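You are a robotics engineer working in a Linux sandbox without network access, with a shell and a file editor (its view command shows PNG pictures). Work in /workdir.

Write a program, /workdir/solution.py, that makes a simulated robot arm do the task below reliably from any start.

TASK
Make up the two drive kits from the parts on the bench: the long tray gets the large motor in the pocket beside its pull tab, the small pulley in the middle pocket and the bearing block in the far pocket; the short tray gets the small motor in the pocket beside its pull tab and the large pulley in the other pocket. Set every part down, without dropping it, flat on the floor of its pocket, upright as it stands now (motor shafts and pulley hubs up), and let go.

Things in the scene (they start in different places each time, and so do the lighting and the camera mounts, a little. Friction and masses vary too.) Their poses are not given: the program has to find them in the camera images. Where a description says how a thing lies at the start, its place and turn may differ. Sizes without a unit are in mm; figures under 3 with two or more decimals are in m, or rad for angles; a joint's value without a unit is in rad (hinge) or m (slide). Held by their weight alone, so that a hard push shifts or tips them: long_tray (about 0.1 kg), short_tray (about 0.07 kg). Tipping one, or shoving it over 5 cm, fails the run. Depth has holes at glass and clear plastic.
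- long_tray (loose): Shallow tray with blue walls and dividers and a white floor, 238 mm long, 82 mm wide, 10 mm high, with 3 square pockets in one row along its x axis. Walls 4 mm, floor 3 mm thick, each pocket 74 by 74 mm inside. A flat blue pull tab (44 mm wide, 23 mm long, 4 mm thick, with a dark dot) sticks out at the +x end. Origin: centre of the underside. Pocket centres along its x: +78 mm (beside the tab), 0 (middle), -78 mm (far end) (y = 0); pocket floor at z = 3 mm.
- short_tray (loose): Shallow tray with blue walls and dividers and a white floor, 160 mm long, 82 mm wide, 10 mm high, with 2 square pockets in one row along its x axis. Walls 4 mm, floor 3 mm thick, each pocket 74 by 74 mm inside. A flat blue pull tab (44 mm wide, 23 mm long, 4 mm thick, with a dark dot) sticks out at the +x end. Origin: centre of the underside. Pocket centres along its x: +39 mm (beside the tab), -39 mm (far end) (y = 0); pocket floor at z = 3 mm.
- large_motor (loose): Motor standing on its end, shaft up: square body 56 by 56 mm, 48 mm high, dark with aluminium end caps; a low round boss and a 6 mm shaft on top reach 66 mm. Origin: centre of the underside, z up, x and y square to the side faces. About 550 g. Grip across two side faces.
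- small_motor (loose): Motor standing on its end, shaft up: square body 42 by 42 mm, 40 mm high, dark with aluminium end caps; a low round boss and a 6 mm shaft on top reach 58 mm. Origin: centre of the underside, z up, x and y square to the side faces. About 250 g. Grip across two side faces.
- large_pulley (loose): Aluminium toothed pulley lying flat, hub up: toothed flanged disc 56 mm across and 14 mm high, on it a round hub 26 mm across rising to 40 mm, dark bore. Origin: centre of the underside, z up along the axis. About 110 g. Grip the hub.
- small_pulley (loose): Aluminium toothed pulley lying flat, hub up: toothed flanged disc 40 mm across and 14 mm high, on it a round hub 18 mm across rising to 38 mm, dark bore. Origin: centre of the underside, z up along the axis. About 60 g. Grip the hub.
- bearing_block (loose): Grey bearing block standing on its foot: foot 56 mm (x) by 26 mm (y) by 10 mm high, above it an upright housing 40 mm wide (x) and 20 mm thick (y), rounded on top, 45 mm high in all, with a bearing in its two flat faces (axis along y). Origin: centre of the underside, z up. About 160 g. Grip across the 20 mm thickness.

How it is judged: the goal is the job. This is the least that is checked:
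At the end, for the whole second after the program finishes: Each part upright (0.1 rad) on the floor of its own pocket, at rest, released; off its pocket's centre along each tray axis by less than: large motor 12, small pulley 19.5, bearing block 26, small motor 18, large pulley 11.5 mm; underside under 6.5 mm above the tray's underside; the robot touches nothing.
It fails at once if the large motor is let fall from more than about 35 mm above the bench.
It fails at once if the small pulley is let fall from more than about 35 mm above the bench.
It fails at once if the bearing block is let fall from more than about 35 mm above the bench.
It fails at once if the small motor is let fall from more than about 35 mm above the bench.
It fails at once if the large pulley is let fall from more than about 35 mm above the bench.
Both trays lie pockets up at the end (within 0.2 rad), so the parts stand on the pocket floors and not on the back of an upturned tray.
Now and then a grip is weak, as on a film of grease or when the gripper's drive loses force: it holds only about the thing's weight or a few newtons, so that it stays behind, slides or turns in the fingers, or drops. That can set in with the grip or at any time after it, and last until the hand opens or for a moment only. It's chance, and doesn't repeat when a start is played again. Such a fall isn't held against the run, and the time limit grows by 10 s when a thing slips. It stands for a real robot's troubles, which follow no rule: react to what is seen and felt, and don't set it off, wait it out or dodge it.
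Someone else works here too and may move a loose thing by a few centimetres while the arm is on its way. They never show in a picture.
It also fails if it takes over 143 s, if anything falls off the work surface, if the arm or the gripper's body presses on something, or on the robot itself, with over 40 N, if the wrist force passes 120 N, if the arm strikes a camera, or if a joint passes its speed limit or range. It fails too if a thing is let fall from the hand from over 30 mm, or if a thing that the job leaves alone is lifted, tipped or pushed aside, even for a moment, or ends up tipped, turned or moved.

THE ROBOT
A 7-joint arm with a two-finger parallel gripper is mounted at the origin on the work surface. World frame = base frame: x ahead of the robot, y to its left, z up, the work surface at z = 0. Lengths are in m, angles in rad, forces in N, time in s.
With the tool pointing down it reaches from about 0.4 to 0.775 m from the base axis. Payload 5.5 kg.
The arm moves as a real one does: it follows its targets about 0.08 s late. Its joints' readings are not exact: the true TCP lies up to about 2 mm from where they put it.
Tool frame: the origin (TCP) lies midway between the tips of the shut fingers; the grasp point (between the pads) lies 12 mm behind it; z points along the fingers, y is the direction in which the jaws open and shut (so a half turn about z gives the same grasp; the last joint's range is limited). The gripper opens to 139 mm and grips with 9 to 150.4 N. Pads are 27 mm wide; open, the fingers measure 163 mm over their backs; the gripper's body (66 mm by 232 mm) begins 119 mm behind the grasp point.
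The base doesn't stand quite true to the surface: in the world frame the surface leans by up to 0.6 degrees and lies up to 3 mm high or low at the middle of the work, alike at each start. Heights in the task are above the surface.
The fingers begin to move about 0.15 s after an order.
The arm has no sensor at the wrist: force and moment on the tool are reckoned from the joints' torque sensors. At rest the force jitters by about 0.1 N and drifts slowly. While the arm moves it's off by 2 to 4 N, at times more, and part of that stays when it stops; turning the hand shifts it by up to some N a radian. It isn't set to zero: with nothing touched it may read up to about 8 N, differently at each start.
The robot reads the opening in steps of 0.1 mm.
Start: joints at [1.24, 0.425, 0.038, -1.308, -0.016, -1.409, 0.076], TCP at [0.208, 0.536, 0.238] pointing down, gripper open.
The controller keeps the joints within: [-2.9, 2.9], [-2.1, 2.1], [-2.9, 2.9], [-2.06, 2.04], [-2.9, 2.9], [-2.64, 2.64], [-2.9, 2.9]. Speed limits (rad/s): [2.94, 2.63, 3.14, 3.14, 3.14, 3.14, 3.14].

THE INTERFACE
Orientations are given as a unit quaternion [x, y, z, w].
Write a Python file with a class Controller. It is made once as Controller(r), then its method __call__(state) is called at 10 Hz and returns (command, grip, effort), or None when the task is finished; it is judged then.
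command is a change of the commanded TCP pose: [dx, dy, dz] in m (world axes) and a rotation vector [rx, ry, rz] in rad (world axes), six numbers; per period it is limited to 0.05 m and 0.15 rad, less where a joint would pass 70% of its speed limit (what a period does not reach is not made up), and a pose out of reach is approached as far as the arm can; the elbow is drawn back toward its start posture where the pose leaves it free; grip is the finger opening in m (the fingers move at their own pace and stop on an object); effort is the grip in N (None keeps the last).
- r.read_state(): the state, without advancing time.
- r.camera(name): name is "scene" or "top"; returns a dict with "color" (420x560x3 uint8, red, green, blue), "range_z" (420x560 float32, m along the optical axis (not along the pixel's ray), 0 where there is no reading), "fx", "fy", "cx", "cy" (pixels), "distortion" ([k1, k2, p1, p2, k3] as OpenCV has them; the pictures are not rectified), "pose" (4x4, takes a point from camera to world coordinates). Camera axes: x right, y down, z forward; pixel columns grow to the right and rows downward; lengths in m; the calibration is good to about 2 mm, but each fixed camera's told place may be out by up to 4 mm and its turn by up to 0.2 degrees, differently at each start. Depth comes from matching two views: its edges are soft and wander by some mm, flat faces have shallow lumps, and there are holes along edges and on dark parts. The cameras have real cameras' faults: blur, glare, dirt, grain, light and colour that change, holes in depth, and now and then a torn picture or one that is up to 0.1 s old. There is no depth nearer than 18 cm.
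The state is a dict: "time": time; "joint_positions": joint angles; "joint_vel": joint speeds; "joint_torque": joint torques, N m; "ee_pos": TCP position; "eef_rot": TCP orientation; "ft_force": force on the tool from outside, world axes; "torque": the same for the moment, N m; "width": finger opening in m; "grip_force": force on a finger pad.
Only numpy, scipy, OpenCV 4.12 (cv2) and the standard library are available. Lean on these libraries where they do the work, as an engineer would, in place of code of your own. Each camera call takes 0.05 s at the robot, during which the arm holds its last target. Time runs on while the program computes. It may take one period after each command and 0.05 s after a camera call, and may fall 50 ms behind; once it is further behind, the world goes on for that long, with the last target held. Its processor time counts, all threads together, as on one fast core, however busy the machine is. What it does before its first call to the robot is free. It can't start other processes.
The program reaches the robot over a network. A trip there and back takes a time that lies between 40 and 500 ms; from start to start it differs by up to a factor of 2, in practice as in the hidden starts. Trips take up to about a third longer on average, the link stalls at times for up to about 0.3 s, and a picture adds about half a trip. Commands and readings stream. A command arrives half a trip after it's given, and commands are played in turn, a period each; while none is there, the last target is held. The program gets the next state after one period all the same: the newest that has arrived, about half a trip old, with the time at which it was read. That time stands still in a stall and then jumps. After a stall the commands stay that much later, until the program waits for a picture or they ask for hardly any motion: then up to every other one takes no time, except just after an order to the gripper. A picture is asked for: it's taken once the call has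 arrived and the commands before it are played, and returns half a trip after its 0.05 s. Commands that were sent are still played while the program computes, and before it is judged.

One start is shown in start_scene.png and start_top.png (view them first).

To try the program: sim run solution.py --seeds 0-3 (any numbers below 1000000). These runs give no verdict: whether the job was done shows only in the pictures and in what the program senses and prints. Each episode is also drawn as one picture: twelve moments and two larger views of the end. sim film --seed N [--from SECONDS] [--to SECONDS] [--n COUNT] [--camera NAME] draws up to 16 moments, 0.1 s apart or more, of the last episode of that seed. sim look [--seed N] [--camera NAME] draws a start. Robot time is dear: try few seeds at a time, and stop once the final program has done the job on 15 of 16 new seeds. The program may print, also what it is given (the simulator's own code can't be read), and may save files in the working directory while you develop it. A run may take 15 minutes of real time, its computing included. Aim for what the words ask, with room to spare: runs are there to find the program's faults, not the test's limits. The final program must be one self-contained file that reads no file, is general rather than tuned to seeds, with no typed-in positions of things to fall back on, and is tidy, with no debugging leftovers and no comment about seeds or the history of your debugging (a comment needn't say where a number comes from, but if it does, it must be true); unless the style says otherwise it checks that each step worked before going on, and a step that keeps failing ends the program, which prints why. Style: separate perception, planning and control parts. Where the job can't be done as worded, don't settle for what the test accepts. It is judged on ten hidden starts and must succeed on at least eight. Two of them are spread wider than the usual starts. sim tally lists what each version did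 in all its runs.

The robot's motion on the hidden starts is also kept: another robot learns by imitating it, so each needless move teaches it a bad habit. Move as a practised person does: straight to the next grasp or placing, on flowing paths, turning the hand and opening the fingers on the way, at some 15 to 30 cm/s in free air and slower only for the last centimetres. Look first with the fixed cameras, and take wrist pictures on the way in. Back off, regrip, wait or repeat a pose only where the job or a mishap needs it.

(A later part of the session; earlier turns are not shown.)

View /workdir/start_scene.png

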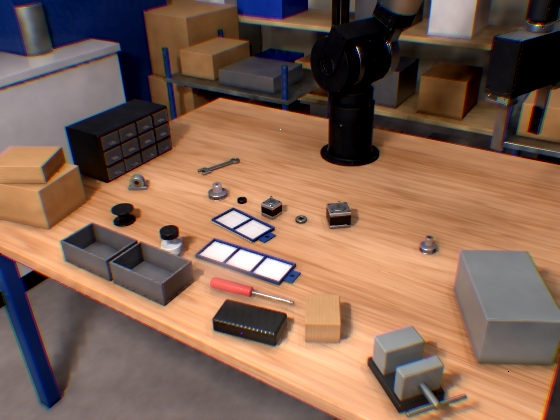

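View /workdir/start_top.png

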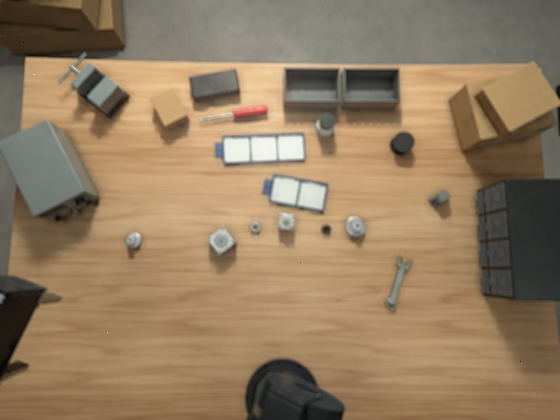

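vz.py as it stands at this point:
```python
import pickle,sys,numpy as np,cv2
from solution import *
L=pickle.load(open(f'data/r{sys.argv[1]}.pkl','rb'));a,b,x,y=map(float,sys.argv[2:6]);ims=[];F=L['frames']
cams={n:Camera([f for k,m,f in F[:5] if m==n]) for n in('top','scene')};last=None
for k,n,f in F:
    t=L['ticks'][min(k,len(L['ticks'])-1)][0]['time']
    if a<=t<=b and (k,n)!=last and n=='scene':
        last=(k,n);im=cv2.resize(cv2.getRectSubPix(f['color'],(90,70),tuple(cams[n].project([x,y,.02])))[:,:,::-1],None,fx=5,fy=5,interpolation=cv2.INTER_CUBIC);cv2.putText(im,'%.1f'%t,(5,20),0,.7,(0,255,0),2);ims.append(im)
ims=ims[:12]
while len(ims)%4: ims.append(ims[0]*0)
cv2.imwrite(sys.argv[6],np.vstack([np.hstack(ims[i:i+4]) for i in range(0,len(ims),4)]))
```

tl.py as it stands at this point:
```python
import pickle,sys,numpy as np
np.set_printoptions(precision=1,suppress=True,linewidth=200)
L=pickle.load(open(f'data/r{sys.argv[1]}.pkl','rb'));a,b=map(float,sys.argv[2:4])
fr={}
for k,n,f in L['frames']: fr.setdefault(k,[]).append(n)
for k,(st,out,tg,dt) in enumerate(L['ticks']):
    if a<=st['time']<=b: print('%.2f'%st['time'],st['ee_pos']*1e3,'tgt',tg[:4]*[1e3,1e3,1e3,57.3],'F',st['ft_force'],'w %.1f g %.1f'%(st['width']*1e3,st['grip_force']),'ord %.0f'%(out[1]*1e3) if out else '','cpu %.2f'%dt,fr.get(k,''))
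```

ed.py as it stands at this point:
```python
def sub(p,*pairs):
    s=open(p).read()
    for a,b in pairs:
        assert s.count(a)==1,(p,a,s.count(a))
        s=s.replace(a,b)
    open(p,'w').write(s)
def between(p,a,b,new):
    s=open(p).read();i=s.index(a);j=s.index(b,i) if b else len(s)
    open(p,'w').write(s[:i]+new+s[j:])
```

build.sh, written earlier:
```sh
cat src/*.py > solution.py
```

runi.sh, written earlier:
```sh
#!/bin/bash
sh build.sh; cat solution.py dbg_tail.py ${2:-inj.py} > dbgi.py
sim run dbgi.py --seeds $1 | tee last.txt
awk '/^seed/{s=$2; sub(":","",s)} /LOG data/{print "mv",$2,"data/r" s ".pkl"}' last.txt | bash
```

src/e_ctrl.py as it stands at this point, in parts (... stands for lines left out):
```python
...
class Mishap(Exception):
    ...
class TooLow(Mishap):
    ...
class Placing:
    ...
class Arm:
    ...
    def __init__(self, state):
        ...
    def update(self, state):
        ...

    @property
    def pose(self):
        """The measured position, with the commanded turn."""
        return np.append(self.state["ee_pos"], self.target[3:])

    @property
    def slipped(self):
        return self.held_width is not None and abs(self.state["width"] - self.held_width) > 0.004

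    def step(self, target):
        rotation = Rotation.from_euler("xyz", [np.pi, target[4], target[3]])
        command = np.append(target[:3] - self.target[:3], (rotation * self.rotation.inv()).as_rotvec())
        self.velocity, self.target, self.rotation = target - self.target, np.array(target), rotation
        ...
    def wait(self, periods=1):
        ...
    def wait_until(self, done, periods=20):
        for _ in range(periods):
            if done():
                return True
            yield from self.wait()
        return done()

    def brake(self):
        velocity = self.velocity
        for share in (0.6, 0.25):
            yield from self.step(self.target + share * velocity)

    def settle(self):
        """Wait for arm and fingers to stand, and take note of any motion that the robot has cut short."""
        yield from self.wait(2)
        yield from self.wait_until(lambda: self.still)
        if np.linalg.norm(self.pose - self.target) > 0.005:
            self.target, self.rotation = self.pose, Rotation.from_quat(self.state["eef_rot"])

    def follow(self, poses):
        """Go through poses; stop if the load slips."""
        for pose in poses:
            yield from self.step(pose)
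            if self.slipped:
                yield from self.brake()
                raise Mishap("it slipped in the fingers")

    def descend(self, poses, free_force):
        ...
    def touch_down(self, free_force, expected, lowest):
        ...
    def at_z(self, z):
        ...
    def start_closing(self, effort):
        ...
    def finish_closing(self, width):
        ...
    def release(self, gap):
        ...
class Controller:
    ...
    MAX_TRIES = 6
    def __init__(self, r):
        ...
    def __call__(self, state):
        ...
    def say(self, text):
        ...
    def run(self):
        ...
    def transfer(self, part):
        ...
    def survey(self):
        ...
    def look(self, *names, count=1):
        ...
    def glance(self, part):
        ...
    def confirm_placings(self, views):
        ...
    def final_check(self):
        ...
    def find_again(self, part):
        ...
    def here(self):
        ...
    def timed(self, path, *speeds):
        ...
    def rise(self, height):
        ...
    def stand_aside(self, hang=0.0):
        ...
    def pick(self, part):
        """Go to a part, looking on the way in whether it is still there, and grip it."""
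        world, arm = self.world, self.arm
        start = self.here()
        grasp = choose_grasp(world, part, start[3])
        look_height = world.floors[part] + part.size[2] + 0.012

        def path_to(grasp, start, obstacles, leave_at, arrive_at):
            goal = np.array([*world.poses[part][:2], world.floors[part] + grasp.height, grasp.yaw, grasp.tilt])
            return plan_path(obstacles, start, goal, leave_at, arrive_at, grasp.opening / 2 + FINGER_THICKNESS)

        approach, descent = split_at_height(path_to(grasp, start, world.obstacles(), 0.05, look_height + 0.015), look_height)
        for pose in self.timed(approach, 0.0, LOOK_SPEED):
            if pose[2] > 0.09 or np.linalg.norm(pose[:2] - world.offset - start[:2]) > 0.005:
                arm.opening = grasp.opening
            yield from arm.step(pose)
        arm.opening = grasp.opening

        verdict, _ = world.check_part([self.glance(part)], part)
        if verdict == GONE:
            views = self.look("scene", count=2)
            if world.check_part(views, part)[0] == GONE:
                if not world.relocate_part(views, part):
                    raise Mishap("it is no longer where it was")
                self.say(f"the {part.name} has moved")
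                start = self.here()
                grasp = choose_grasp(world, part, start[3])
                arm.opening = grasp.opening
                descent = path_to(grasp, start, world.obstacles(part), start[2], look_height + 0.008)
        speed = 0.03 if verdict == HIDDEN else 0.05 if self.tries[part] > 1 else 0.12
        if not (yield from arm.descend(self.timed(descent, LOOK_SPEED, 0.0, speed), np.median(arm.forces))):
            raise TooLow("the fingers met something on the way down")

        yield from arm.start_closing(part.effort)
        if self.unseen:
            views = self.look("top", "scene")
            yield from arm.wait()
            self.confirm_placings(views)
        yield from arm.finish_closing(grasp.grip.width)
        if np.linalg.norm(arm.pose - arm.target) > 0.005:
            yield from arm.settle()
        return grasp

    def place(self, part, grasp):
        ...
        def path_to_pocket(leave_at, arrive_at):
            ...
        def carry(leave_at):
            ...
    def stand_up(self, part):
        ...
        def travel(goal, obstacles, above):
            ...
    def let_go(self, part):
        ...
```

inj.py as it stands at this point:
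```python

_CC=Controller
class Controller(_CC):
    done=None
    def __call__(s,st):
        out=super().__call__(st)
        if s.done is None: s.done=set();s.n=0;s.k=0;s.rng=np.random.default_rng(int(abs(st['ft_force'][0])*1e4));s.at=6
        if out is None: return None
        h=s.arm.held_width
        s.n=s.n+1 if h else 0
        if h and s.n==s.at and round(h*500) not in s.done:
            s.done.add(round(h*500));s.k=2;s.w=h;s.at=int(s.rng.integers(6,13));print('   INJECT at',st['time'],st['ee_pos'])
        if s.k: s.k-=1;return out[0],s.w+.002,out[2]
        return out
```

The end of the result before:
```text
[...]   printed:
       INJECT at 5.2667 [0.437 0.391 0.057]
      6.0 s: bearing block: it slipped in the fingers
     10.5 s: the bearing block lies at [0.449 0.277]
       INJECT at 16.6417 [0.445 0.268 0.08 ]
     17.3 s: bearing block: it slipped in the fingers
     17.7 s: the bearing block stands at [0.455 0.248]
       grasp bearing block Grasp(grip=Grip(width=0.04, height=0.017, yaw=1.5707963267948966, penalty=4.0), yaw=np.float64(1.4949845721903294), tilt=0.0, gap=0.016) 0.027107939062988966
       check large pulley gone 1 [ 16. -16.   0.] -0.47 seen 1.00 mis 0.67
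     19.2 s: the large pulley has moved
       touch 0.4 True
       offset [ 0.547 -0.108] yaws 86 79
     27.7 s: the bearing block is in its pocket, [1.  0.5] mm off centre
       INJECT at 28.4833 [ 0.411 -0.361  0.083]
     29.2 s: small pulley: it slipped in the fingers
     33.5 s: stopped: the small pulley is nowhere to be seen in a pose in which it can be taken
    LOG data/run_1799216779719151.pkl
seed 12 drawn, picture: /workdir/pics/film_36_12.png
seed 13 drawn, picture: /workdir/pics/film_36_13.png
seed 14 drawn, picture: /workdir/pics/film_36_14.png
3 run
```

```bash
cd /workdir; sim film --seed 13 --from 46 --to 64 --n 16; python3 vz.py 14 15 40 .44 .22 pics/t.png;python3 vz.py 14 28 40 .48 -.25 pics/t2.png; python3 tl.py 12 25 31
```

View /workdir/pics/film_36_14.png

View /workdir/pics/film_36_12.png

```text
picture: /workdir/pics/part_2_13.png
25.06 [477.8  15.2  27.5] tgt [477.1  14.5  20.4  61.4] F [ 1.7  4.2 -0.5] w 72.0 g 0.0 ord 72 cpu 0.00 
25.16 [477.5  15.   24.2] tgt [477.1  14.5  17.6  61.4] F [ 1.   5.1 -0.6] w 72.0 g 0.0 ord 72 cpu 0.00 
25.26 [477.4  14.9  21.2] tgt [477.1  14.5  14.7  61.4] F [ 0.5  3.9 -0.7] w 72.0 g 0.0 ord 72 cpu 0.00 
25.36 [477.4  14.9  18.4] tgt [477.1  14.5  11.9  61.4] F [-0.   3.8 -1.3] w 72.0 g 0.0 ord 72 cpu 0.00 
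25.46 [477.4  14.8  15.6] tgt [477.1  14.5   9.1  61.4] F [ 0.7  3.4 -0.8] w 72.0 g 0.0 ord 72 cpu 0.00 
25.56 [477.4  14.8  12.8] tgt [477.1  14.5   7.2  61.4] F [ 0.8  5.1 -0.3] w 72.0 g 0.0 ord 72 cpu 0.00 
25.66 [477.3  14.8  10. ] tgt [477.1  14.5   7.2  61.4] F [0.7 5.9 0.5] w 72.0 g 0.0 ord 0 cpu 0.00 
25.76 [477.1  14.8   7.9] tgt [477.1  14.5   7.2  61.4] F [0.1 5.2 0.3] w 72.0 g 0.0 ord 0 cpu 0.00 
25.86 [477.   14.8   7.3] tgt [477.1  14.5   7.2  61.4] F [0.  5.7 0.1] w 71.6 g 0.0 ord 0 cpu 0.00 
25.96 [477.   14.7   7.2] tgt [477.1  14.5   7.2  61.4] F [0.2 5.9 0.4] w 51.7 g 0.0 ord 0 cpu 0.00 
26.06 [476.9  14.7   7.1] tgt [477.1  14.5  10.4  61.4] F [0.2 5.7 0.1] w 39.6 g 25.0 ord 0 cpu 0.00 
26.16 [477.   14.8   7.4] tgt [477.1  14.5  19.6  61.4] F [ 0.5  5.7 -1.7] w 39.6 g 25.0 ord 0 cpu 0.00 
26.26 [476.3  14.6   9.7] tgt [477.1  14.5  34.9  61.4] F [ 1.3  3.8 -4. ] w 39.6 g 25.0 ord 0 cpu 0.00 
26.36 [475.6  14.7  17.7] tgt [477.1  14.5  56.   61.5] F [ 0.3  4.5 -5.6] w 39.6 g 25.0 ord 0 cpu 0.00 
26.46 [476.3  14.6  32.9] tgt [476.8  14.2  74.6  62.5] F [ 1.2  4.1 -5.5] w 39.6 g 25.0 ord 0 cpu 0.00 
26.56 [476.9  14.6  53.4] tgt [476.   13.4  82.6  65.8] F [ 1.6  4.1 -3.4] w 39.6 g 25.0 ord 0 cpu 0.00 
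26.66 [478.1  14.3  73.6] tgt [474.7  12.1  84.2  71.2] F [ 0.6  4.2 -0.8] w 39.6 g 25.0 ord 0 cpu 0.00 
26.76 [478.3  14.2  84.7] tgt [473.   10.4  84.2  78.1] F [ 0.8  4.4 -2.9] w 39.6 g 25.0 ord 0 cpu 0.00 
26.86 [477.7  13.3  87.3] tgt [471.5   9.   83.6  84. ] F [ 1.2  4.7 -2.5] w 39.6 g 25.0 ord 0 cpu 0.00 
26.96 [474.2  11.5  86.5] tgt [470.5   8.   78.5  88.1] F [ 1.4  4.4 -4. ] w 39.6 g 25.0 ord 0 cpu 0.00 
27.06 [472.5   9.6  85.6] tgt [470.1   7.6  63.   89.8] F [ 2.   5.1 -1.9] w 39.6 g 25.0 ord 0 cpu 0.00 
27.16 [472.5   8.4  81.8] tgt [470.    7.5  45.1  90. ] F [ 2.   5.3 -0.2] w 39.6 g 25.0 ord 0 cpu 0.00 
27.26 [473.5   7.9  70.3] tgt [470.    7.5  33.2  90. ] F [2.1 3.2 0.7] w 39.6 g 25.0 ord 0 cpu 0.00 
27.36 [472.6   7.4  52.3] tgt [470.    7.5  27.3  90. ] F [ 2.9  4.4 -3.4] w 39.9 g 3.7 ord 0 cpu 0.00 
27.46 [470.8   7.3  37.3] tgt [470.    7.5  24.8  90. ] F [ 1.3  3.7 -1.9] w 41.4 g 0.0 ord 0 cpu 0.00 
27.56 [470.2   7.5  29.3] tgt [470.    7.5  22.3  90. ] F [ 1.1  4.  -1.2] w 41.2 g 0.0 ord 0 cpu 0.00 
27.66 [471.1   7.6  26.7] tgt [470.    7.5  20.8  90. ] F [ 2.8  4.2 11.5] w 21.4 g 6.1 ord 0 cpu 0.00 
27.76 [472.7   7.5  26.2] tgt [470.    7.5  20.2  90. ] F [-4.2  4.  53.1] w 3.6 g 26.3 ord 0 cpu 0.00 
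27.86 [472.9   7.3  26. ] tgt [470.    7.5  20.2  90. ] F [-12.7   4.8  80.4] w 3.2 g 40.1 ord 0 cpu 0.00 
27.96 [473.    7.   25.9] tgt [470.    7.5  20.2  90. ] F [-15.4   5.8  88.9] w 3.2 g 44.4 ord 0 cpu 0.00 
28.06 [473.    6.8  25.9] tgt [473.    6.8  26.4  90. ] F [-15.2   6.2  88.4] w 3.2 g 44.1 ord 19 cpu 0.00 
28.16 [473.    6.8  25.9] tgt [473.    6.8  26.4  90. ] F [-16.1   6.5  89.8] w 3.2 g 44.8 ord 19 cpu 0.00 
28.26 [473.    6.7  26. ] tgt [473.    6.8  26.4  90. ] F [-14.2   6.5  78.9] w 3.6 g 39.2 ord 19 cpu 0.00 
28.36 [472.9   6.7  25.9] tgt [473.    6.8  26.4  90. ] F [-15.7   7.4  90.5] w 4.8 g 45.2 ord 19 cpu 0.00 
28.46 [472.9   6.7  25.9] tgt [473.    6.8  26.4  90. ] F [-15.5   7.2  89.5] w 4.8 g 44.7 ord 19 cpu 0.00 
28.56 [472.9   6.7  25.9] tgt [473.    6.8  26.4  90. ] F [-15.2   7.   89.8] w 4.8 g 44.8 ord 19 cpu 0.00 
28.66 [472.9   6.8  25.9] tgt [473.    6.8  26.4  90. ] F [-15.5   6.7  89.5] w 4.8 g 44.5 ord 19 cpu 0.00 
28.76 [472.9   6.7  25.9] tgt [473.    6.8  26.4  90. ] F [-15.3   6.8  88.4] w 4.8 g 44.1 ord 19 cpu 0.00 
28.86 [472.9   6.7  26. ] tgt [473.    6.8  26.4  90. ] F [-15.    7.   87.4] w 4.8 g 43.6 ord 19 cpu 0.00 
28.96 [472.9   6.7  26. ] tgt [473.    6.8  26.4  90. ] F [-14.8   7.2  86.4] w 4.8 g 43.1 ord 19 cpu 0.00 
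29.06 [472.9   6.7  26. ] tgt [473.    6.8  26.4  90. ] F [-14.5   7.3  85.5] w 4.8 g 42.6 ord 19 cpu 0.00 
29.16 [472.9   6.6  26. ] tgt [473.    6.8  26.4  90. ] F [-14.4   7.4  84.6] w 4.8 g 42.1 ord 19 cpu 0.00 
29.26 [472.9   6.6  26. ] tgt [473.    6.8  26.4  90. ] F [-14.2   7.6  83.7] w 4.8 g 41.7 ord 19 cpu 0.00 
29.36 [472.9   6.6  26. ] tgt [473.    6.8  26.4  90. ] F [-14.8   8.2  86.9] w 4.8 g 43.2 ord 19 cpu 0.00 
29.46 [472.9   6.6  26. ] tgt [473.    6.8  26.4  90. ] F [-15.    8.1  86.3] w 4.8 g 43.1 ord 19 cpu 0.00 
29.56 [472.9   6.6  26. ] tgt [473.    6.8  26.4  90. ] F [-15.    8.1  86.2] w 4.8 g 43.0 ord 19 cpu 0.00 
29.66 [472.9   6.6  26. ] tgt [473.    6.8  26.4  90. ] F [-15.    8.   86.2] w 4.8 g 43.0 ord 19 cpu 0.00 
29.76 [472.9   6.6  26. ] tgt [473.    6.8  26.4  90. ] F [-15.    8.1  86.2] w 4.8 g 43.0 ord 19 cpu 0.00 
29.86 [472.9   6.6  26. ] tgt [473.    6.8  26.4  90. ] F [-15.    8.1  86.2] w 4.8 g 43.0 ord 19 cpu 0.00 
29.96 [472.9   6.6  26. ] tgt [473.    6.8  26.4  90. ] F [-15.    8.1  86.3] w 4.8 g 43.0 ord 19 cpu 0.00 
30.06 [472.9   6.6  26. ] tgt [473.    6.8  26.4  90. ] F [-15.    8.1  86.2] w 4.8 g 43.0 ord 19 cpu 0.00 
30.16 [472.9   6.6  26. ] tgt [473.    6.8  26.4  90. ] F [-15.    8.1  86.2] w 4.8 g 43.0  cpu 0.00
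```

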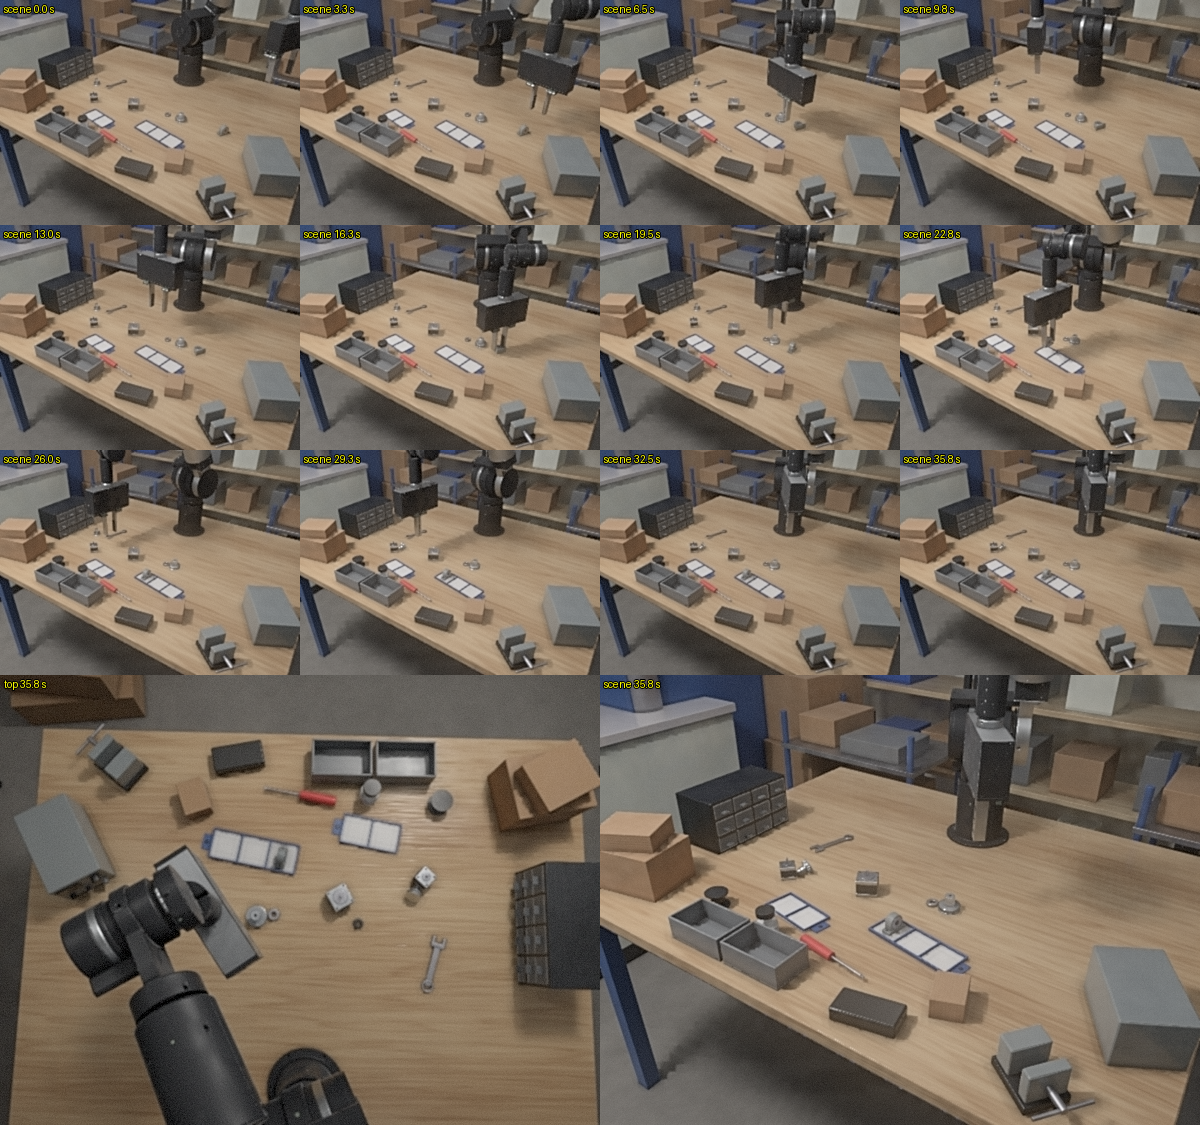

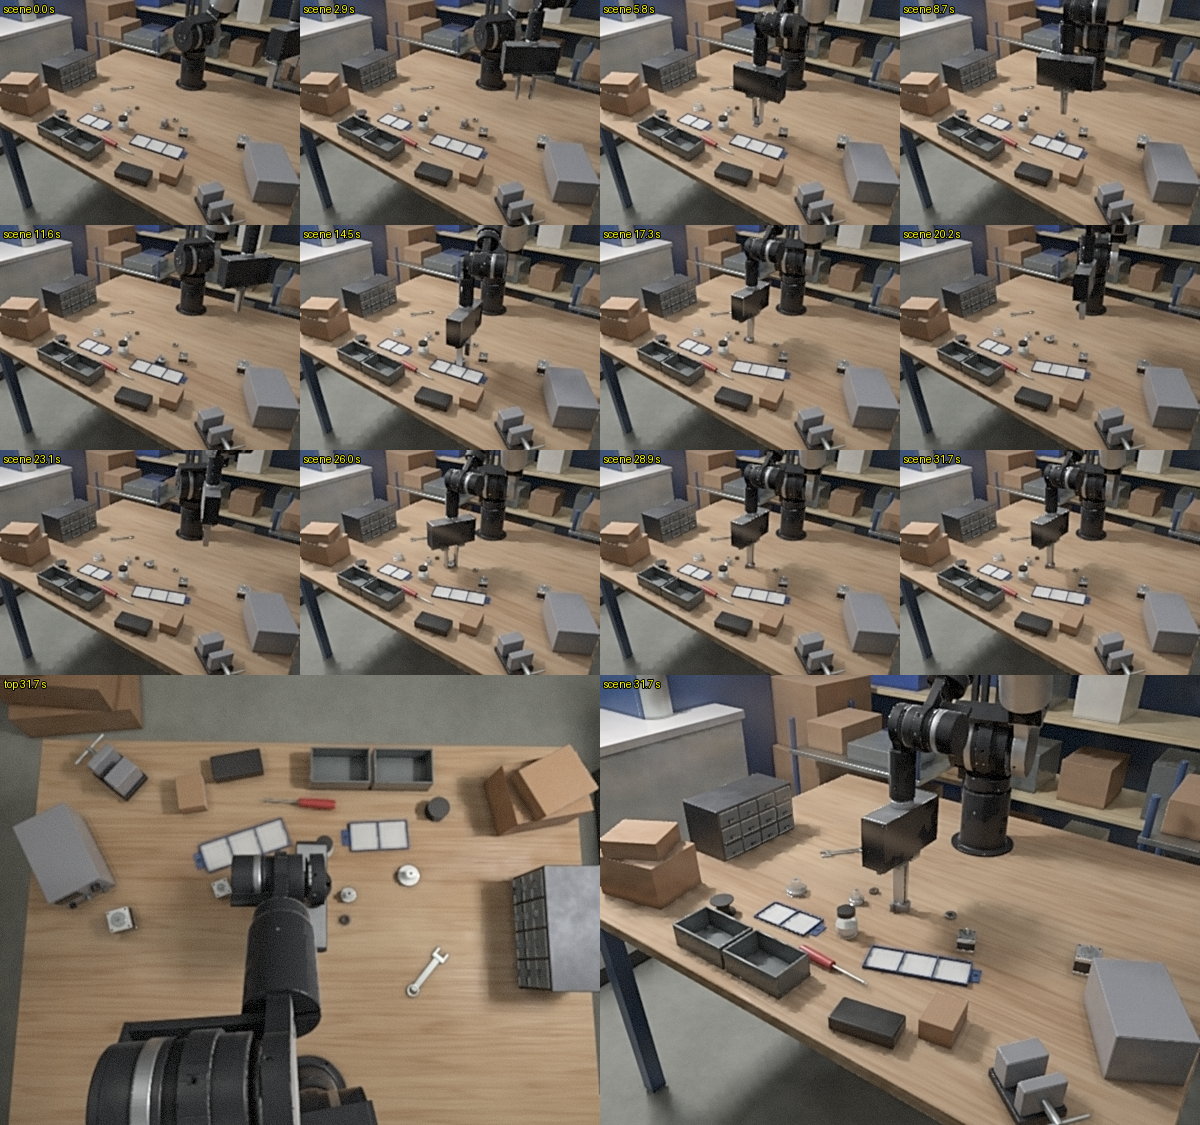

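View /workdir/pics/part_2_13.png

```bash
cd /workdir; python3 - <<'E'
from ed import *
between('src/e_ctrl.py','    def brake','    def follow','''    def brake(self):
        """Stop along the way, but at once if going down: there may be something under the fingers now."""
        velocity = self.velocity.copy()
        velocity[2] = max(velocity[2], 0)
        for share in (0.6, 0.25):
            yield from self.step(self.at_z(max(self.target[2], self.pose[2])) + share * velocity)

    def settle(self):
        """Wait for arm and fingers to stand, and take note of any motion that the robot has cut short."""
        yield from self.wait(2)
        yield from self.wait_until(lambda: self.still)
        if self.astray and np.linalg.norm(self.state["ft_force"]) < 20:
            self.target, self.rotation = self.pose, Rotation.from_quat(self.state["eef_rot"])

''')
sub('src/e_ctrl.py',('''    @property
    def slipped''','''    @property
    def astray(self):
        return np.linalg.norm(self.pose - self.target) > 0.004

    @property
    def slipped'''),("if np.linalg.norm(arm.pose - arm.target) > 0.005:","if arm.astray:"))
s=open('inj.py').read().replace("round(h*500) not in s.done","not s.done and abs(h-.02)<.001")
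open('inj_block.py','w').write(s)
E
./runi.sh 12,14 inj_block.py
```

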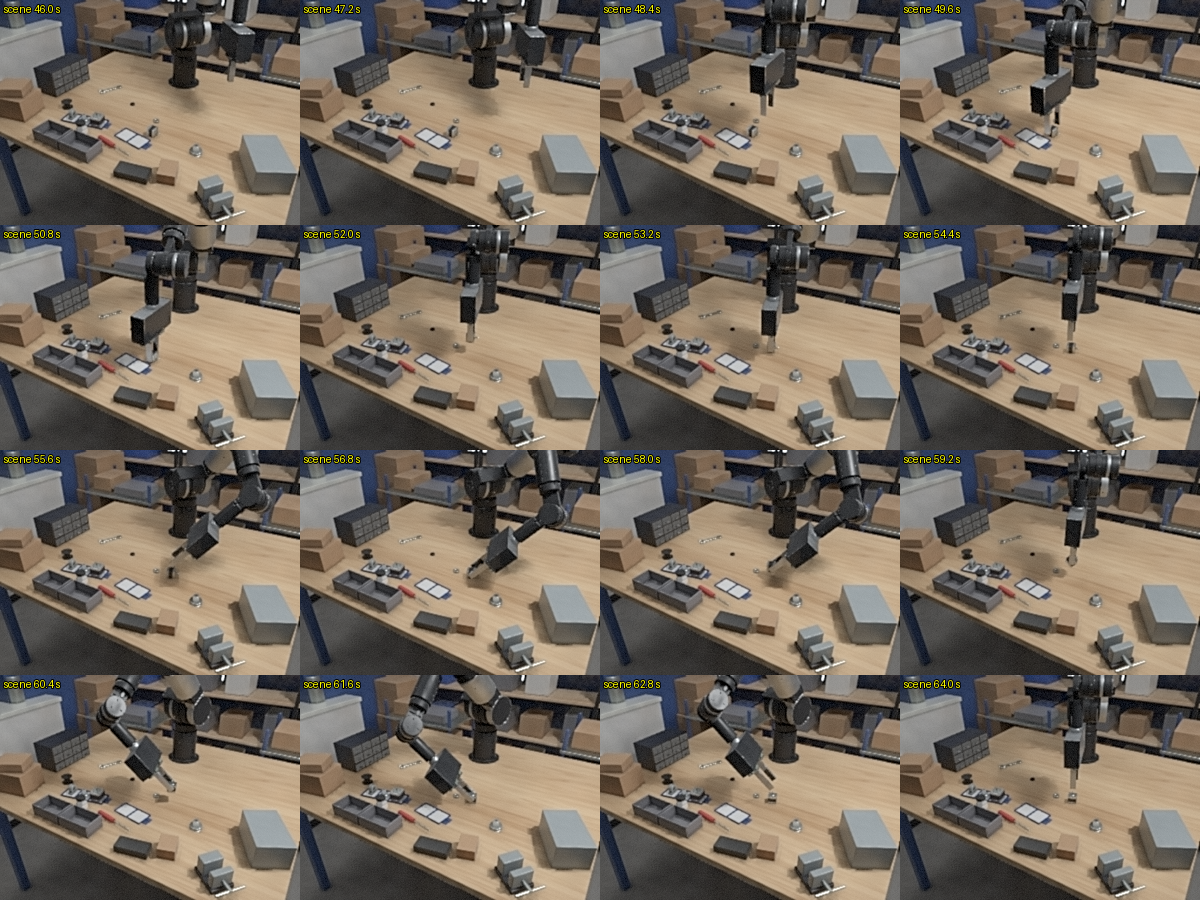

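```text
seed 12: ran (61.06 s, 2.34 s of it while the program computed)
  peaks (forces smoothed over 0.04 s; joint_speed as a share of its limit): {'wrist_N': 52.38, 'joint_speed': 0.38}
  printed:
       INJECT at 5.2583 [0.517 0.116 0.058]
      6.0 s: bearing block: it slipped in the fingers
     10.2 s: the bearing block lies at [0.597 0.153]
       touch 7.8 True
       touch 6.2 True
       tray long tray 0 [ 4.3 -0.3  2.2] 0.99 seen 0.97
       tray long tray 0.06 [ 4.3 -0.5  2.1] 0.99 seen 0.96
     27.7 s: the bearing block stands at [0.47  0.002]
       touch -1.0 True
       offset [ 0.428 -2.303] yaws 1 11
     37.0 s: the bearing block is in its pocket, [ 3.4 -1.5] mm off centre
       touch -0.3 True
       offset [ 0.322 -1.744] yaws 11 11
     43.7 s: the small pulley is in its pocket, [-1.2  3.3] mm off centre
       touch -1.0 True
       offset [-0.908 -1.977] yaws -76 -79
     49.4 s: the large motor is in its pocket, [ 2. -2.] mm off centre
       touch -0.8 True
       offset [-0.907 -1.977] yaws -68 -87
     55.5 s: the small motor is in its pocket, [ 0.3 -0.5] mm off centre
       touch -0.6 True
       offset [-1.376 -2.029] yaws -87 -87
     58.9 s: the large pulley is in its pocket, [ 5.5 -2.2] mm off centre
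     58.9 s: both kits are made up
    LOG data/run_1799216949433658.pkl
seed 14: ran (66.06 s, 2.32 s of it while the program computed)
  peaks (forces smoothed over 0.04 s; joint_speed as a share of its limit): {'wrist_N': 42.72, 'joint_speed': 0.37}
  printed:
       INJECT at 5.2333 [0.437 0.391 0.057]
      5.9 s: bearing block: it slipped in the fingers
     10.3 s: the bearing block lies at [0.448 0.277]
       touch 1.0 True
       touch -0.2 True
     30.1 s: the bearing block stands at [ 0.412 -0.22 ]
       touch -0.4 True
       offset [-0.545 -2.767] yaws -22 -11
     41.0 s: the bearing block is in its pocket, [ 4.2 -2.4] mm off centre
       touch -0.5 True
       offset [ 1.078 -2.657] yaws -56 -56
     47.6 s: the small pulley is in its pocket, [-0.2  2.3] mm off centre
       touch 0.6 True
       offset [ 0.662 -2.685] yaws -56 -56
     53.6 s: the large pulley is in its pocket, [ 1.1 -1.1] mm off centre
       touch -0.1 True
       offset [ 0.652 -2.759] yaws -43 -101
     59.5 s: the small motor is in its pocket, [1.6 0.3] mm off centre
       touch 0.2 True
       offset [ 1.38  -3.256] yaws -60 -101
     63.9 s: the large motor is in its pocket, [-1.3  2. ] mm off centre
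     63.9 s: both kits are made up
    LOG data/run_1799216951965845.pkl
seed 12 drawn, picture: /workdir/pics/film_38_12.png
seed 14 drawn, picture: /workdir/pics/film_38_14.png
2 run
```

```bash
cd /workdir; sh build.sh; wc solution.py; python3 -m pyflakes solution.py 2>&1 | head -3; awk 'length>120{print FILENAME":"FNR": "$0}' src/*.py; cat src/c_world.py | sed -n 1,125p; sed -n '/^class Controller/,$p' src/e_ctrl.py
```

```text
 1497  8593 74949 solution.py
src/a_head.py:112: LARGE_MOTOR = Part("large motor", motor(0.056, 0.048), (0.056, 0.056, 0.066), np.pi / 2, (Grip(0.056, 0.019),), 30, LONG_TRAY, 0)
src/a_head.py:113: SMALL_PULLEY = Part("small pulley", pulley(0.040, 0.018, 0.038), (0.040, 0.040, 0.038), 0, (Grip(0.018, 0.021),), 20, LONG_TRAY, 1)
src/a_head.py:115: SMALL_MOTOR = Part("small motor", motor(0.042, 0.040), (0.042, 0.042, 0.058), np.pi / 2, (Grip(0.042, 0.017),), 25, SHORT_TRAY, 0)
src/a_head.py:116: LARGE_PULLEY = Part("large pulley", pulley(0.056, 0.026, 0.040), (0.056, 0.056, 0.040), 0, (Grip(0.026, 0.022),), 22, SHORT_TRAY, 1)
src/a_head.py:126:     solids = tuple(Solid(tuple(reorder(s.centre) - origin), reorder(s.half), s.colour, None if s.axis is None else (s.axis + 1) % 3)
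src/b_perc.py:26:     return cv2.matchTemplate(np.dstack(images).astype(np.float32), np.dstack(templates).astype(np.float32), cv2.TM_CCORR)
src/b_perc.py:81:         self.origin = np.append(turn(yaw) @ (self.origin[:2] - WORK_CENTRE) + WORK_CENTRE + shift, self.origin[2] + lift)
src/b_perc.py:190:         low, high = np.floor(outline.min(0)).astype(int) - self.MARGIN, np.ceil(outline.max(0)).astype(int) + self.MARGIN
src/b_perc.py:214:         colour, height = render(self.part.solids, self.view.camera, self.window, at_height(self.centre, self.floor), rotation)
src/b_perc.py:221:         agreement = correlate([self.edges], [edges]) / np.sqrt(model_energy * np.maximum(correlate([self.edge_energy], [tight]), 1e-3))
src/b_perc.py:256:         results.append(Match(np.append(centre[:2] + offsets[best], yaw), score[best], seen[best], mean_misfit[best], seen[middle, middle]))
src/b_perc.py:305:     if not matcher.usable or all(matcher.maps(yaw, offsets)[1].min() > 0.45 for yaw in np.arange(0, part.period / 1.4 + 0.1, 1.05)):
src/b_perc.py:320:     inner, outer = (sample(grey, view.camera.project(at_height(grid(centre - r, centre + r, r / 6), height))) for r in (0.014, 0.07))
src/b_perc.py:354:             half = np.ceil(np.abs(turn(yaw)) @ [tray.length / 2 + 0.012, tray.WIDTH / 2 + 0.012] / self.step).astype(int)
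src/b_perc.py:371:         fit = optimize.minimize(lambda d: -self.values(ridge, walls, pose + d * scale).mean(), np.zeros(3), method="Nelder-Mead",
src/b_perc.py:372:                                 options={"initial_simplex": np.vstack([np.zeros(3), np.eye(3)]), "xatol": 0.03, "fatol": 1.0})
src/b_perc.py:391:     half = np.max([np.abs(turn(pose[2] + a)) @ [tray.length / 2 + 0.025, tray.WIDTH / 2 + 0.025] for a in swing], 0) + reach
src/c_world.py:73:         matches = [[identify(top, scene, part, centre) for centre in centres] for centres in [find_blobs(top)] for part in PARTS]
src/c_world.py:93:                 rows.append(np.column_stack([np.eye(2), [-y, x], lever, (above[part].pose - aside[part].pose)[:2]]) / 0.0015)
src/c_world.py:95:         *shift, yaw, lift = optimize.least_squares(lambda v: rows[:, :4] @ v - rows[:, 4], np.zeros(4), loss="soft_l1").x
src/c_world.py:119:         keep &= (np.linalg.norm(points[..., :2], axis=2) > 0.25) & np.all(np.abs(points[..., :2] - WORK_CENTRE) < [0.45, 0.8], axis=2)
src/c_world.py:131:         return np.vstack([self.clutter] + [part_points(shape, self.poses[p], self.floors[p]) for p, shape in shapes.items()])
src/c_world.py:185:                 under = np.all(np.abs(local) < np.array(part.size[:2]) / 2, axis=1) & (np.linalg.norm(local, axis=1) < part.radius)
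src/c_world.py:214:             if match.seen > 0.5 and match.misfit < 0.45 and match.score > self.FOUND and not self._taken(match.pose[:2], part):
src/c_world.py:218:             self.poses[part], self.floors[part], self.lying[part] = match.pose, self.floor_under(shape, match.pose), shape is not part
src/c_world.py:242:         shift = max(np.linalg.norm(tray.pocket_centre(match.pose, k) - tray.pocket_centre(expected, k)) for k in range(tray.pockets))
src/c_world.py:255:                 self.poses[part] = np.append(new[:2] + turn(new[2] - old[2]) @ (pose[:2] - old[:2]), pose[2] + new[2] - old[2])
src/d_plan.py:42:     return min(to_finger[over_tips > -0.005].min(initial=0.05), to_body[over_tips > body_bottom - 0.01].min(initial=0.05))
src/d_plan.py:65:     return [(yaw, crowding(clearance(obstacles, pocket[:2], Tray.FLOOR, replace(grasp, yaw=yaw, gap=RELEASE_GAP)))) for yaw in yaws]
src/d_plan.py:69:     """Cost and yaw of the best way to set a part down: little turning, room, and little effect of the cameras' error."""
src/d_plan.py:96:         for pick in reachable_yaws(pose, pose[2] + grip.yaw, part.period) if part.period else reachable_yaws(pose, yaw, np.pi / 8):
src/d_plan.py:99:                 cost += crowding(clearance(obstacles, pose[:2], world.floors[part], grasp)) + best_place(part, pick, places, doubt)[0]
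src/d_plan.py:167:         while len(keep) > 1 and (y[keep[-1]] - y[keep[-2]]) * (x[i] - x[keep[-2]]) <= (y[i] - y[keep[-2]]) * (x[keep[-1]] - x[keep[-2]]):
src/d_plan.py:195:     height = np.max([np.where(gaps < within, near[:, 2] + over, 0).max(axis=1, initial=0) for within, over in rules], axis=0)
src/e_ctrl.py:41:         self.still = self.fresh and max(np.linalg.norm(state["ee_pos"] - self.state["ee_pos"]), abs(state["width"] - self.state["width"])) < 0.001
src/e_ctrl.py:137:         yield from self.wait_until(lambda: self.state["grip_force"] > 0.6 * self.effort and self.state["width"] < width + 0.002, 12)
src/e_ctrl.py:139:             raise (TooLow if self.state["width"] > width else Mishap)(f"the fingers closed to {self.state['width'] * 1000:.1f} mm")
src/e_ctrl.py:148:         if not (yield from self.wait_until(lambda: self.state["width"] > width + 0.0003 and self.state["grip_force"] < 0.3 * self.effort)):
src/e_ctrl.py:222:             frames = {name: [self.robot.camera(name) for _ in range(count)] for name, count in (("top", 3), ("scene", 2))}
src/e_ctrl.py:252:                     self.say(f"the {part.name} is in its pocket, {np.round(world.off_pocket(part) * 1000, 1)} mm off centre")
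src/e_ctrl.py:285:                 self.say(f"the {part.name} {'lies' if world.lying[part] else 'stands'} at {np.round(world.poses[part][:2], 3)}")
src/e_ctrl.py:322:         approach, descent = split_at_height(path_to(grasp, start, world.obstacles(), 0.05, look_height + 0.015), look_height)
src/e_ctrl.py:392:         world.poses[part], world.floors[part] = np.append(world.from_robot(placed)[:2], placed[3] - grasp.grip.yaw), Tray.FLOOR
src/e_ctrl.py:402:             approach, descent = split_at_height(plan_path(obstacles, self.here(), goal, 0.085, 0.085, 0.06, 0.03), above)
src/e_ctrl.py:420:         yield from arm.follow(self.timed(plan_path(world.obstacles(), start, np.array([*start[:2], 0.1, start[3], 0.0]), 0.1, 0.1, 0.06)))
THERE, GONE, HIDDEN = "there", "gone", "hidden"


class Failure(Exception):
    """A step cannot be done; the text says why."""


def part_points(part, pose, floor):
    """Points (x, y, height) that cover a part, seen from above."""
    covers = []
    for solid in part.solids:
        half = np.array(solid.half[:2])
        local = grid(-half, half, half.min() / 4).reshape(-1, 2)
        if solid.axis == 2:
            local = local[np.linalg.norm(local, axis=1) <= half[0] * 1.05]
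        covers.append(at_height(local @ turn(pose[2]).T + pose[:2], floor + solid.centre[2] + solid.half[2]))
    return np.vstack(covers + [[*pose[:2], floor + part.size[2]]])


class World:
    """What is known about the bench.  Poses are in the cameras' frame; `to_robot` converts them."""

    STILL_THERE, FOUND, GOOD_TRAY = 0.0, 0.15, 0.62    # least scores

    def __init__(self, frames):
        self.cameras = {name: Camera(shots) for name, shots in frames.items()}
        # The base is known to stand within 3 mm of the bench, which is less than a camera's own error.
        self.plane = np.mean([c.plane for c in self.cameras.values()], axis=0) * [1, 1, 0.5]
        self.poses = {}
        self.floors = {part: 0.0 for part in PARTS}
        self.lying = {part: False for part in PARTS}
        self.scene_bias = {}
        self.offset = np.zeros(2)
        self._offset_rows = [np.column_stack([np.eye(2), np.zeros(2)]) / 0.003]
        top, scene = self.view("top", frames["top"]), self.view("scene", frames["scene"])
        first_origin = self.cameras["scene"].origin.copy()
        self._find_trays(top, scene)
        self._find_parts(top, scene)
        self._align_cameras(top, scene, first_origin)
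        top = self.view("top", frames["top"])
        self.clutter = self._map_clutter(top)
        self._first_picture = top.colour

    def view(self, name, frames):
        view = View(self.cameras[name], frames)
        self._mark_walls(view)
        return view

    def _walls(self, tray):
        return tray.wall_points() @ turn(self.poses[tray][2]).T + self.poses[tray][:2]

    def _mark_walls(self, view):
        walls = [self._walls(tray) for tray in TRAYS if tray in self.poses]
        if walls:
            view.mark_walls(np.vstack(walls))

    def _find_trays(self, top, scene):
        shifts = []
        for tray, match in find_trays(top).items():
            match = track_tray(top, tray, match.pose, 0)
            if match.score < 0.5:
                raise Failure(f"the {tray.name} is not to be seen")
            self.poses[tray] = match.pose
            side = track_tray(scene, tray, match.pose, 0.02)
            if side.score > self.GOOD_TRAY:
                shifts.append(match.pose[:2] - side.pose[:2])
        if shifts:
            scene.camera.move(np.mean(shifts, axis=0))
        self._mark_walls(top)
        self._mark_walls(scene)

    def _find_parts(self, top, scene):
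        matches = [[identify(top, scene, part, centre) for centre in centres] for centres in [find_blobs(top)] for part in PARTS]
        if len(matches[0]) < len(PARTS):
            raise Failure("fewer than five parts are to be seen")
        scores = np.array([[m.score for m in row] for row in matches])
        for i, j in zip(*optimize.linear_sum_assignment(-scores)):
            if scores[i, j] < 0.2:
                raise Failure(f"the {PARTS[i].name} is not to be seen")
            self.poses[PARTS[i]] = matches[i][j].pose

    def _align_cameras(self, top, scene, first_origin):
        """Bring both cameras to agree on the parts, each giving way by its share of the doubt."""
        above = {p: refine_part([top], p, self.poses[p]) for p in PARTS}
        aside = {p: refine_part([scene], p, above[p].pose, 0.007) for p in PARTS}
        rows = [np.column_stack([np.eye(4), np.zeros(4)]) / np.array([0.003, 0.003, 0.003, 0.004])[:, None]]
        eye = scene.camera.origin
        for part in PARTS:
            if aside[part].seen > 0.7 and aside[part].score > 0.4:
                x, y = aside[part].pose[:2] - WORK_CENTRE
                spread = (aside[part].pose[:2] - eye[:2]) / eye[2]
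                lever = spread - (WORK_CENTRE - eye[:2]) / eye[2]
                rows.append(np.column_stack([np.eye(2), [-y, x], lever, (above[part].pose - aside[part].pose)[:2]]) / 0.0015)
        rows = np.vstack(rows)
        *shift, yaw, lift = optimize.least_squares(lambda v: rows[:, :4] @ v - rows[:, 4], np.zeros(4), loss="soft_l1").x
        shift = shift - lift * (WORK_CENTRE - eye[:2]) / eye[2]
        before = eye.copy()
        scene.camera.move(shift, yaw, lift)
        # The scene camera is worse along its slanting line of sight than across it.
        disagreement = (before - first_origin)[:2] + shift + lift * (WORK_CENTRE - eye[:2]) / eye[2]
        along = (WORK_CENTRE - eye[:2]) / np.linalg.norm(WORK_CENTRE - eye[:2])
        common = -0.5 * disagreement + 0.2 * (disagreement @ along) * along
        for camera in self.cameras.values():
            camera.move(common)
        for thing in self.poses:
            self.poses[thing] = self.poses[thing] + [*common, 0]
        for part in PARTS:
            self.poses[part] = refine_part([top, scene], part, above[part].pose + [*common, 0], 0.003).pose
        for tray in TRAYS:
            side = track_tray(scene, tray, self.poses[tray], 0)
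            self.scene_bias[tray] = np.clip(side.pose[:2] - self.poses[tray][:2], -0.005, 0.005)

    def _map_clutter(self, top):
        """Points (x, y, height) on everything that stands on the bench and is neither part nor tray."""
        points = top.points()
        smooth = cv2.medianBlur(top.height, 3)
        keep = top.valid & (smooth > 0.008) & (blur(smooth, 1.5) > 0.006) & (np.abs(top.height - smooth) < 0.01)
        keep &= ~grow(smooth > 0.23, 8)
        keep &= (np.linalg.norm(points[..., :2], axis=2) > 0.25) & np.all(np.abs(points[..., :2] - WORK_CENTRE) < [0.45, 0.8], axis=2)
        points = points[keep]
        for part in PARTS:
            points = points[np.linalg.norm(points[:, :2] - self.poses[part][:2], axis=1) > part.radius + 0.012]
        for tray in TRAYS:
            points = points[~tray.covers(self.poses[tray], points[:, :2], 0.004)]
        points = points[np.argsort(-points[:, 2])]
class Controller:
    """The job, as a script that is advanced by one command per call."""

    MAX_TRIES = 6

    def __init__(self, r):
        self.robot = r
        self.arm = self.world = None
        self.todo = list(PARTS)
        self.tries = Counter()
        self.unseen = {}         # the Placing of each part that is set down and not yet seen in its pocket
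        self.chores = deque()    # picture checks that can wait, done while the arm moves
        self.script = self.run()

    def __call__(self, state):
        if self.arm is None:
            self.arm = Arm(state)
        else:
            self.arm.update(state)
        for _ in range(min(len(self.chores), 2)):
            scene, thing = self.chores.popleft()
            if self.world.keep_track(scene, thing):
                self.say(f"the {thing.name} has moved")
        return next(self.script, None)

    def say(self, text):
        print(f"{self.arm.state['time']:5.1f} s: {text}")

    def run(self):
        try:
            self.survey()
            while self.todo:
                while self.todo:
                    yield from self.transfer(choose_order(self.world, self.todo, self.here())[0])
                yield from self.rise(0.11)
                yield from self.final_check()
            self.say("both kits are made up")
        except Failure as failure:
            self.say(f"stopped: {failure}")

    def transfer(self, part):
        """Put one part into its pocket, trying again after a mishap."""
        lift = 0.0
        while True:
            self.tries[part] += 1
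            if self.tries[part] > self.MAX_TRIES:
                raise Failure(f"the {part.name} is not in its pocket after {self.MAX_TRIES} tries")
            try:
                if self.world.lying[part]:
                    yield from self.stand_up(part)
                    continue
                grasp = yield from self.pick(part)
                yield from self.place(part, grasp)
                self.todo.remove(part)
                return
            except Mishap as mishap:
                self.say(f"{part.name}: {mishap}")
                yield from self.let_go(part)
                yield from self.find_again(part)
                if self.world.floors[part] and self.world.in_pocket(part, -0.001):
                    self.todo.remove(part)
                    return
                if isinstance(mishap, TooLow):
                    lift = min(lift + 0.005, 0.01)
                self.world.floors[part] += lift

    # ---- looking

    def survey(self):
        for retries_left in (2, 1, 0):
            frames = {name: [self.robot.camera(name) for _ in range(count)] for name, count in (("top", 3), ("scene", 2))}
            try:
                self.world = World(frames)
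                return
            except Failure:
                if not retries_left:
                    raise

    def look(self, *names, count=1):
        self.chores.clear()
        frames = {name: [self.robot.camera(name) for _ in range(count)] for name in names}
        return [self.world.view(name, shots) for name, shots in frames.items()]

    def glance(self, part):
        """One scene picture on the way; what it shows of the other loose things is worked out later."""
        scene, = self.look("scene")
        self.chores.extend((scene, thing) for thing in [*TRAYS, *self.todo] if thing is not part)
        return scene

    def confirm_placings(self, views):
        """Tick off the parts that are seen in their pockets, and learn the cameras' error from them."""
        world = self.world
        for part, placing in list(self.unseen.items()):
            verdict, match = world.check_part(views, part)
            if verdict == THERE:
                world.poses[part][:2] = match.pose[:2]
                if world.in_pocket(part, 0.004 if placing.plain else -0.001):
                    del self.unseen[part]
                    if placing.plain:
                        world.learn_offset(placing.seen_before, placing.picked, placing.placed, match.pose[:2])
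                    self.say(f"the {part.name} is in its pocket, {np.round(world.off_pocket(part) * 1000, 1)} mm off centre")

    def final_check(self):
        """Look at every pocket; a part that is not in its own goes back on the list."""
        world = self.world
        yield from self.arm.wait()
        views = self.look("top", "scene", count=2)
        for tray in TRAYS:
            world.keep_track(views[1], tray)
        self.confirm_placings(views)
        for part in PARTS:
            verdict, _ = world.check_part(views, part)
            if verdict != GONE and part not in self.unseen:
                continue
            self.unseen.pop(part, None)
            self.say(f"the {part.name} is not seen where it was put")
            yield from self.find_again(part)
            if not world.in_pocket(part, -0.001):
                self.todo.append(part)
                return

    def find_again(self, part):
        """Find a part whose place is in doubt: from where the arm is, or else with the arm out of the way."""
        world = self.world
        for attempt in range(3):
            if attempt == 1:
                yield from self.stand_aside()
            yield from self.arm.settle()
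            views = self.look("top", "scene", count=3 if attempt else 2)
            for tray in TRAYS:
                world.keep_track(views[1], tray)
            # Which way a fallen part points is only sure from above.
            if world.find_part(views, part) and (attempt or not world.lying[part]):
                self.say(f"the {part.name} {'lies' if world.lying[part] else 'stands'} at {np.round(world.poses[part][:2], 3)}")
                self.chores.extend((views[1], other) for other in self.todo if other is not part)
                return
        raise Failure(f"the {part.name} is nowhere to be seen in a pose in which it can be taken")

    # ---- moving

    def here(self):
        return self.world.from_robot(self.arm.target)

    def timed(self, path, *speeds):
        return self.world.to_robot(time_path(path, *speeds))

    def rise(self, height):
        start = self.here()
        if start[2] < height:
            yield from self.arm.follow(self.timed(straight_path(start, np.array([*start[:2], height, *start[3:]]))))

    def stand_aside(self, hang=0.0):
        """Swing the arm out of the top camera's view of the place where it is."""
        start = self.here()
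        heading = np.arctan2(start[1], start[0])
        swing = -0.8 if heading > 0.25 else 0.8
        goal = np.array([*(0.45 * turn(heading + swing)[:, 0]), 0.2, start[3] + swing, 0.0])
        yield from self.arm.follow(self.timed(plan_path(self.world.obstacles(), start, goal, 0.11, 0.2, 0.06, hang)))

    def pick(self, part):
        """Go to a part, looking on the way in whether it is still there, and grip it."""
        world, arm = self.world, self.arm
        start = self.here()
        grasp = choose_grasp(world, part, start[3])
        look_height = world.floors[part] + part.size[2] + 0.012

        def path_to(grasp, start, obstacles, leave_at, arrive_at):
            goal = np.array([*world.poses[part][:2], world.floors[part] + grasp.height, grasp.yaw, grasp.tilt])
            return plan_path(obstacles, start, goal, leave_at, arrive_at, grasp.opening / 2 + FINGER_THICKNESS)

        approach, descent = split_at_height(path_to(grasp, start, world.obstacles(), 0.05, look_height + 0.015), look_height)
        for pose in self.timed(approach, 0.0, LOOK_SPEED):
            if pose[2] > 0.09 or np.linalg.norm(pose[:2] - world.offset - start[:2]) > 0.005:
                arm.opening = grasp.opening
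            yield from arm.step(pose)
        arm.opening = grasp.opening

        verdict, _ = world.check_part([self.glance(part)], part)
        if verdict == GONE:
            views = self.look("scene", count=2)
            if world.check_part(views, part)[0] == GONE:
                if not world.relocate_part(views, part):
                    raise Mishap("it is no longer where it was")
                self.say(f"the {part.name} has moved")
                start = self.here()
                grasp = choose_grasp(world, part, start[3])
                arm.opening = grasp.opening
                descent = path_to(grasp, start, world.obstacles(part), start[2], look_height + 0.008)
        speed = 0.03 if verdict == HIDDEN else 0.05 if self.tries[part] > 1 else 0.12
        if not (yield from arm.descend(self.timed(descent, LOOK_SPEED, 0.0, speed), np.median(arm.forces))):
            raise TooLow("the fingers met something on the way down")

        yield from arm.start_closing(part.effort)
        if self.unseen:
            views = self.look("top", "scene")
            yield from arm.wait()
            self.confirm_placings(views)
        yield from arm.finish_closing(grasp.grip.width)
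        if arm.astray:
            yield from arm.settle()
        return grasp

    def place(self, part, grasp):
        """Carry the held part to its pocket, looking on the way in whether the tray is still there, and set it down."""
        world, arm, tray = self.world, self.arm, part.tray
        seen_before, picked = world.poses[part][:2].copy(), arm.pose
        rest = Tray.FLOOR + grasp.height
        radius = max(part.radius, grasp.grip.width / 2 + FINGER_THICKNESS)

        def path_to_pocket(leave_at, arrive_at):
            goal = np.array([*world.pocket(part)[:2], rest + 0.003, choose_place_yaw(world, part, grasp), grasp.tilt])
            return plan_path(world.obstacles(part), self.here(), goal, leave_at, arrive_at, radius, grasp.height)

        def carry(leave_at):
            approach, remainder = split_at_height(path_to_pocket(leave_at, rest + 0.045), rest + 0.028)
            yield from arm.follow(self.timed(approach, 0.0, LOOK_SPEED))
            return remainder

        # The finger tips clear the part's top before they go sideways, in case the part has stayed behind.
        descent = yield from carry(max(world.floors[part] + part.size[2] + 0.015, rest + 0.04))
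        if world.check_tray(self.glance(part), tray) == GONE:
            scene, = self.look("scene", count=2)
            if world.check_tray(scene, tray) == GONE:
                self.say(f"the {tray.name} has moved")
                if world.relocate_tray(scene, tray):
                    descent = path_to_pocket(rest + 0.03, rest + 0.035)
                else:
                    yield from self.stand_aside(grasp.height)
                    if not any(world.relocate_tray(view, tray, 0.1) for view in self.look("top", "scene", count=3)):
                        raise Failure(f"the {tray.name} is nowhere to be seen")
                    descent = yield from carry(0.0)

        # A part taken off a wall, or one whose grip has faltered, may not hang at the planned height.
        perched = world.floors[part] > Tray.FLOOR
        speed, free_force = 0.025 if arm.grip_faltered or perched else 0.07, np.median(arm.forces)
        yield from arm.descend(self.timed(descent, LOOK_SPEED, 0.012, speed, 0.3), free_force)
        expected = world.to_robot(descent[-1])[2] - 0.003
        touch, felt = yield from arm.touch_down(free_force, expected, expected - (0.005 if perched else 0.0018))
        placed = arm.pose
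        yield from arm.release(RELEASE_GAP)
        world.poses[part], world.floors[part] = np.append(world.from_robot(placed)[:2], placed[3] - grasp.grip.yaw), Tray.FLOOR
        if touch > expected + 0.0045:
            raise Mishap("it touched down above the pocket's floor")
        self.unseen[part] = Placing(seen_before, picked, placed, felt and not perched and touch < expected + 0.0025)

    def stand_up(self, part):
        """Put a fallen part back on its underside, on the bench."""
        world, arm, width = self.world, self.arm, FALLEN[part].width

        def travel(goal, obstacles, above):
            approach, descent = split_at_height(plan_path(obstacles, self.here(), goal, 0.085, 0.085, 0.06, 0.03), above)
            yield from arm.follow(self.timed(approach, 0.0, 0.03))
            free_force = np.median(arm.forces)
            return (yield from arm.descend(self.timed(descent, 0.03, 0.0, 0.03), free_force)), free_force

        for take, put in plan_standing_up(world, part, self.here()[3]):
            arm.opening = width + 2 * APPROACH_GAP
            arrived, _ = yield from travel(take, world.obstacles(), world.floors[part] + part.size[1] + 0.012)
            if not arrived:
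                raise TooLow("the fingers met something on the way down")
            yield from arm.start_closing(part.effort)
            yield from arm.finish_closing(width)
            _, free_force = yield from travel(put + [0, 0, 0.006, 0, 0], world.obstacles(part), put[2] + 0.02)
            expected = world.to_robot(put)[2]
            yield from arm.touch_down(free_force, expected, expected - 0.004)
            yield from arm.release(APPROACH_GAP)
            world.poses[part], world.floors[part] = np.append(put[:2], put[3]), 0.0
        start = self.here()
        yield from arm.follow(self.timed(plan_path(world.obstacles(), start, np.array([*start[:2], 0.1, start[3], 0.0]), 0.1, 0.1, 0.06)))
        yield from self.find_again(part)

    def let_go(self, part):
        """After a mishap: set down whatever is still in the fingers, open them, and rise clear."""
        world, arm = self.world, self.arm
        carrying, arm.held_width = arm.held_width is not None, None
        if carrying:
            yield from arm.settle()
            if arm.state["width"] > 0.003:
                free_force, bench = np.median(arm.forces), arm.target[2] - self.here()[2]
                yield from arm.touch_down(free_force, bench, bench + 0.012)
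            world.poses[part] = np.append(self.here()[:2], world.poses[part][2])
        if arm.opening == 0 and arm.state["width"] > 0.003:
            yield from arm.release(RELEASE_GAP)
        yield from self.rise(part.size[2] + 0.035)
```

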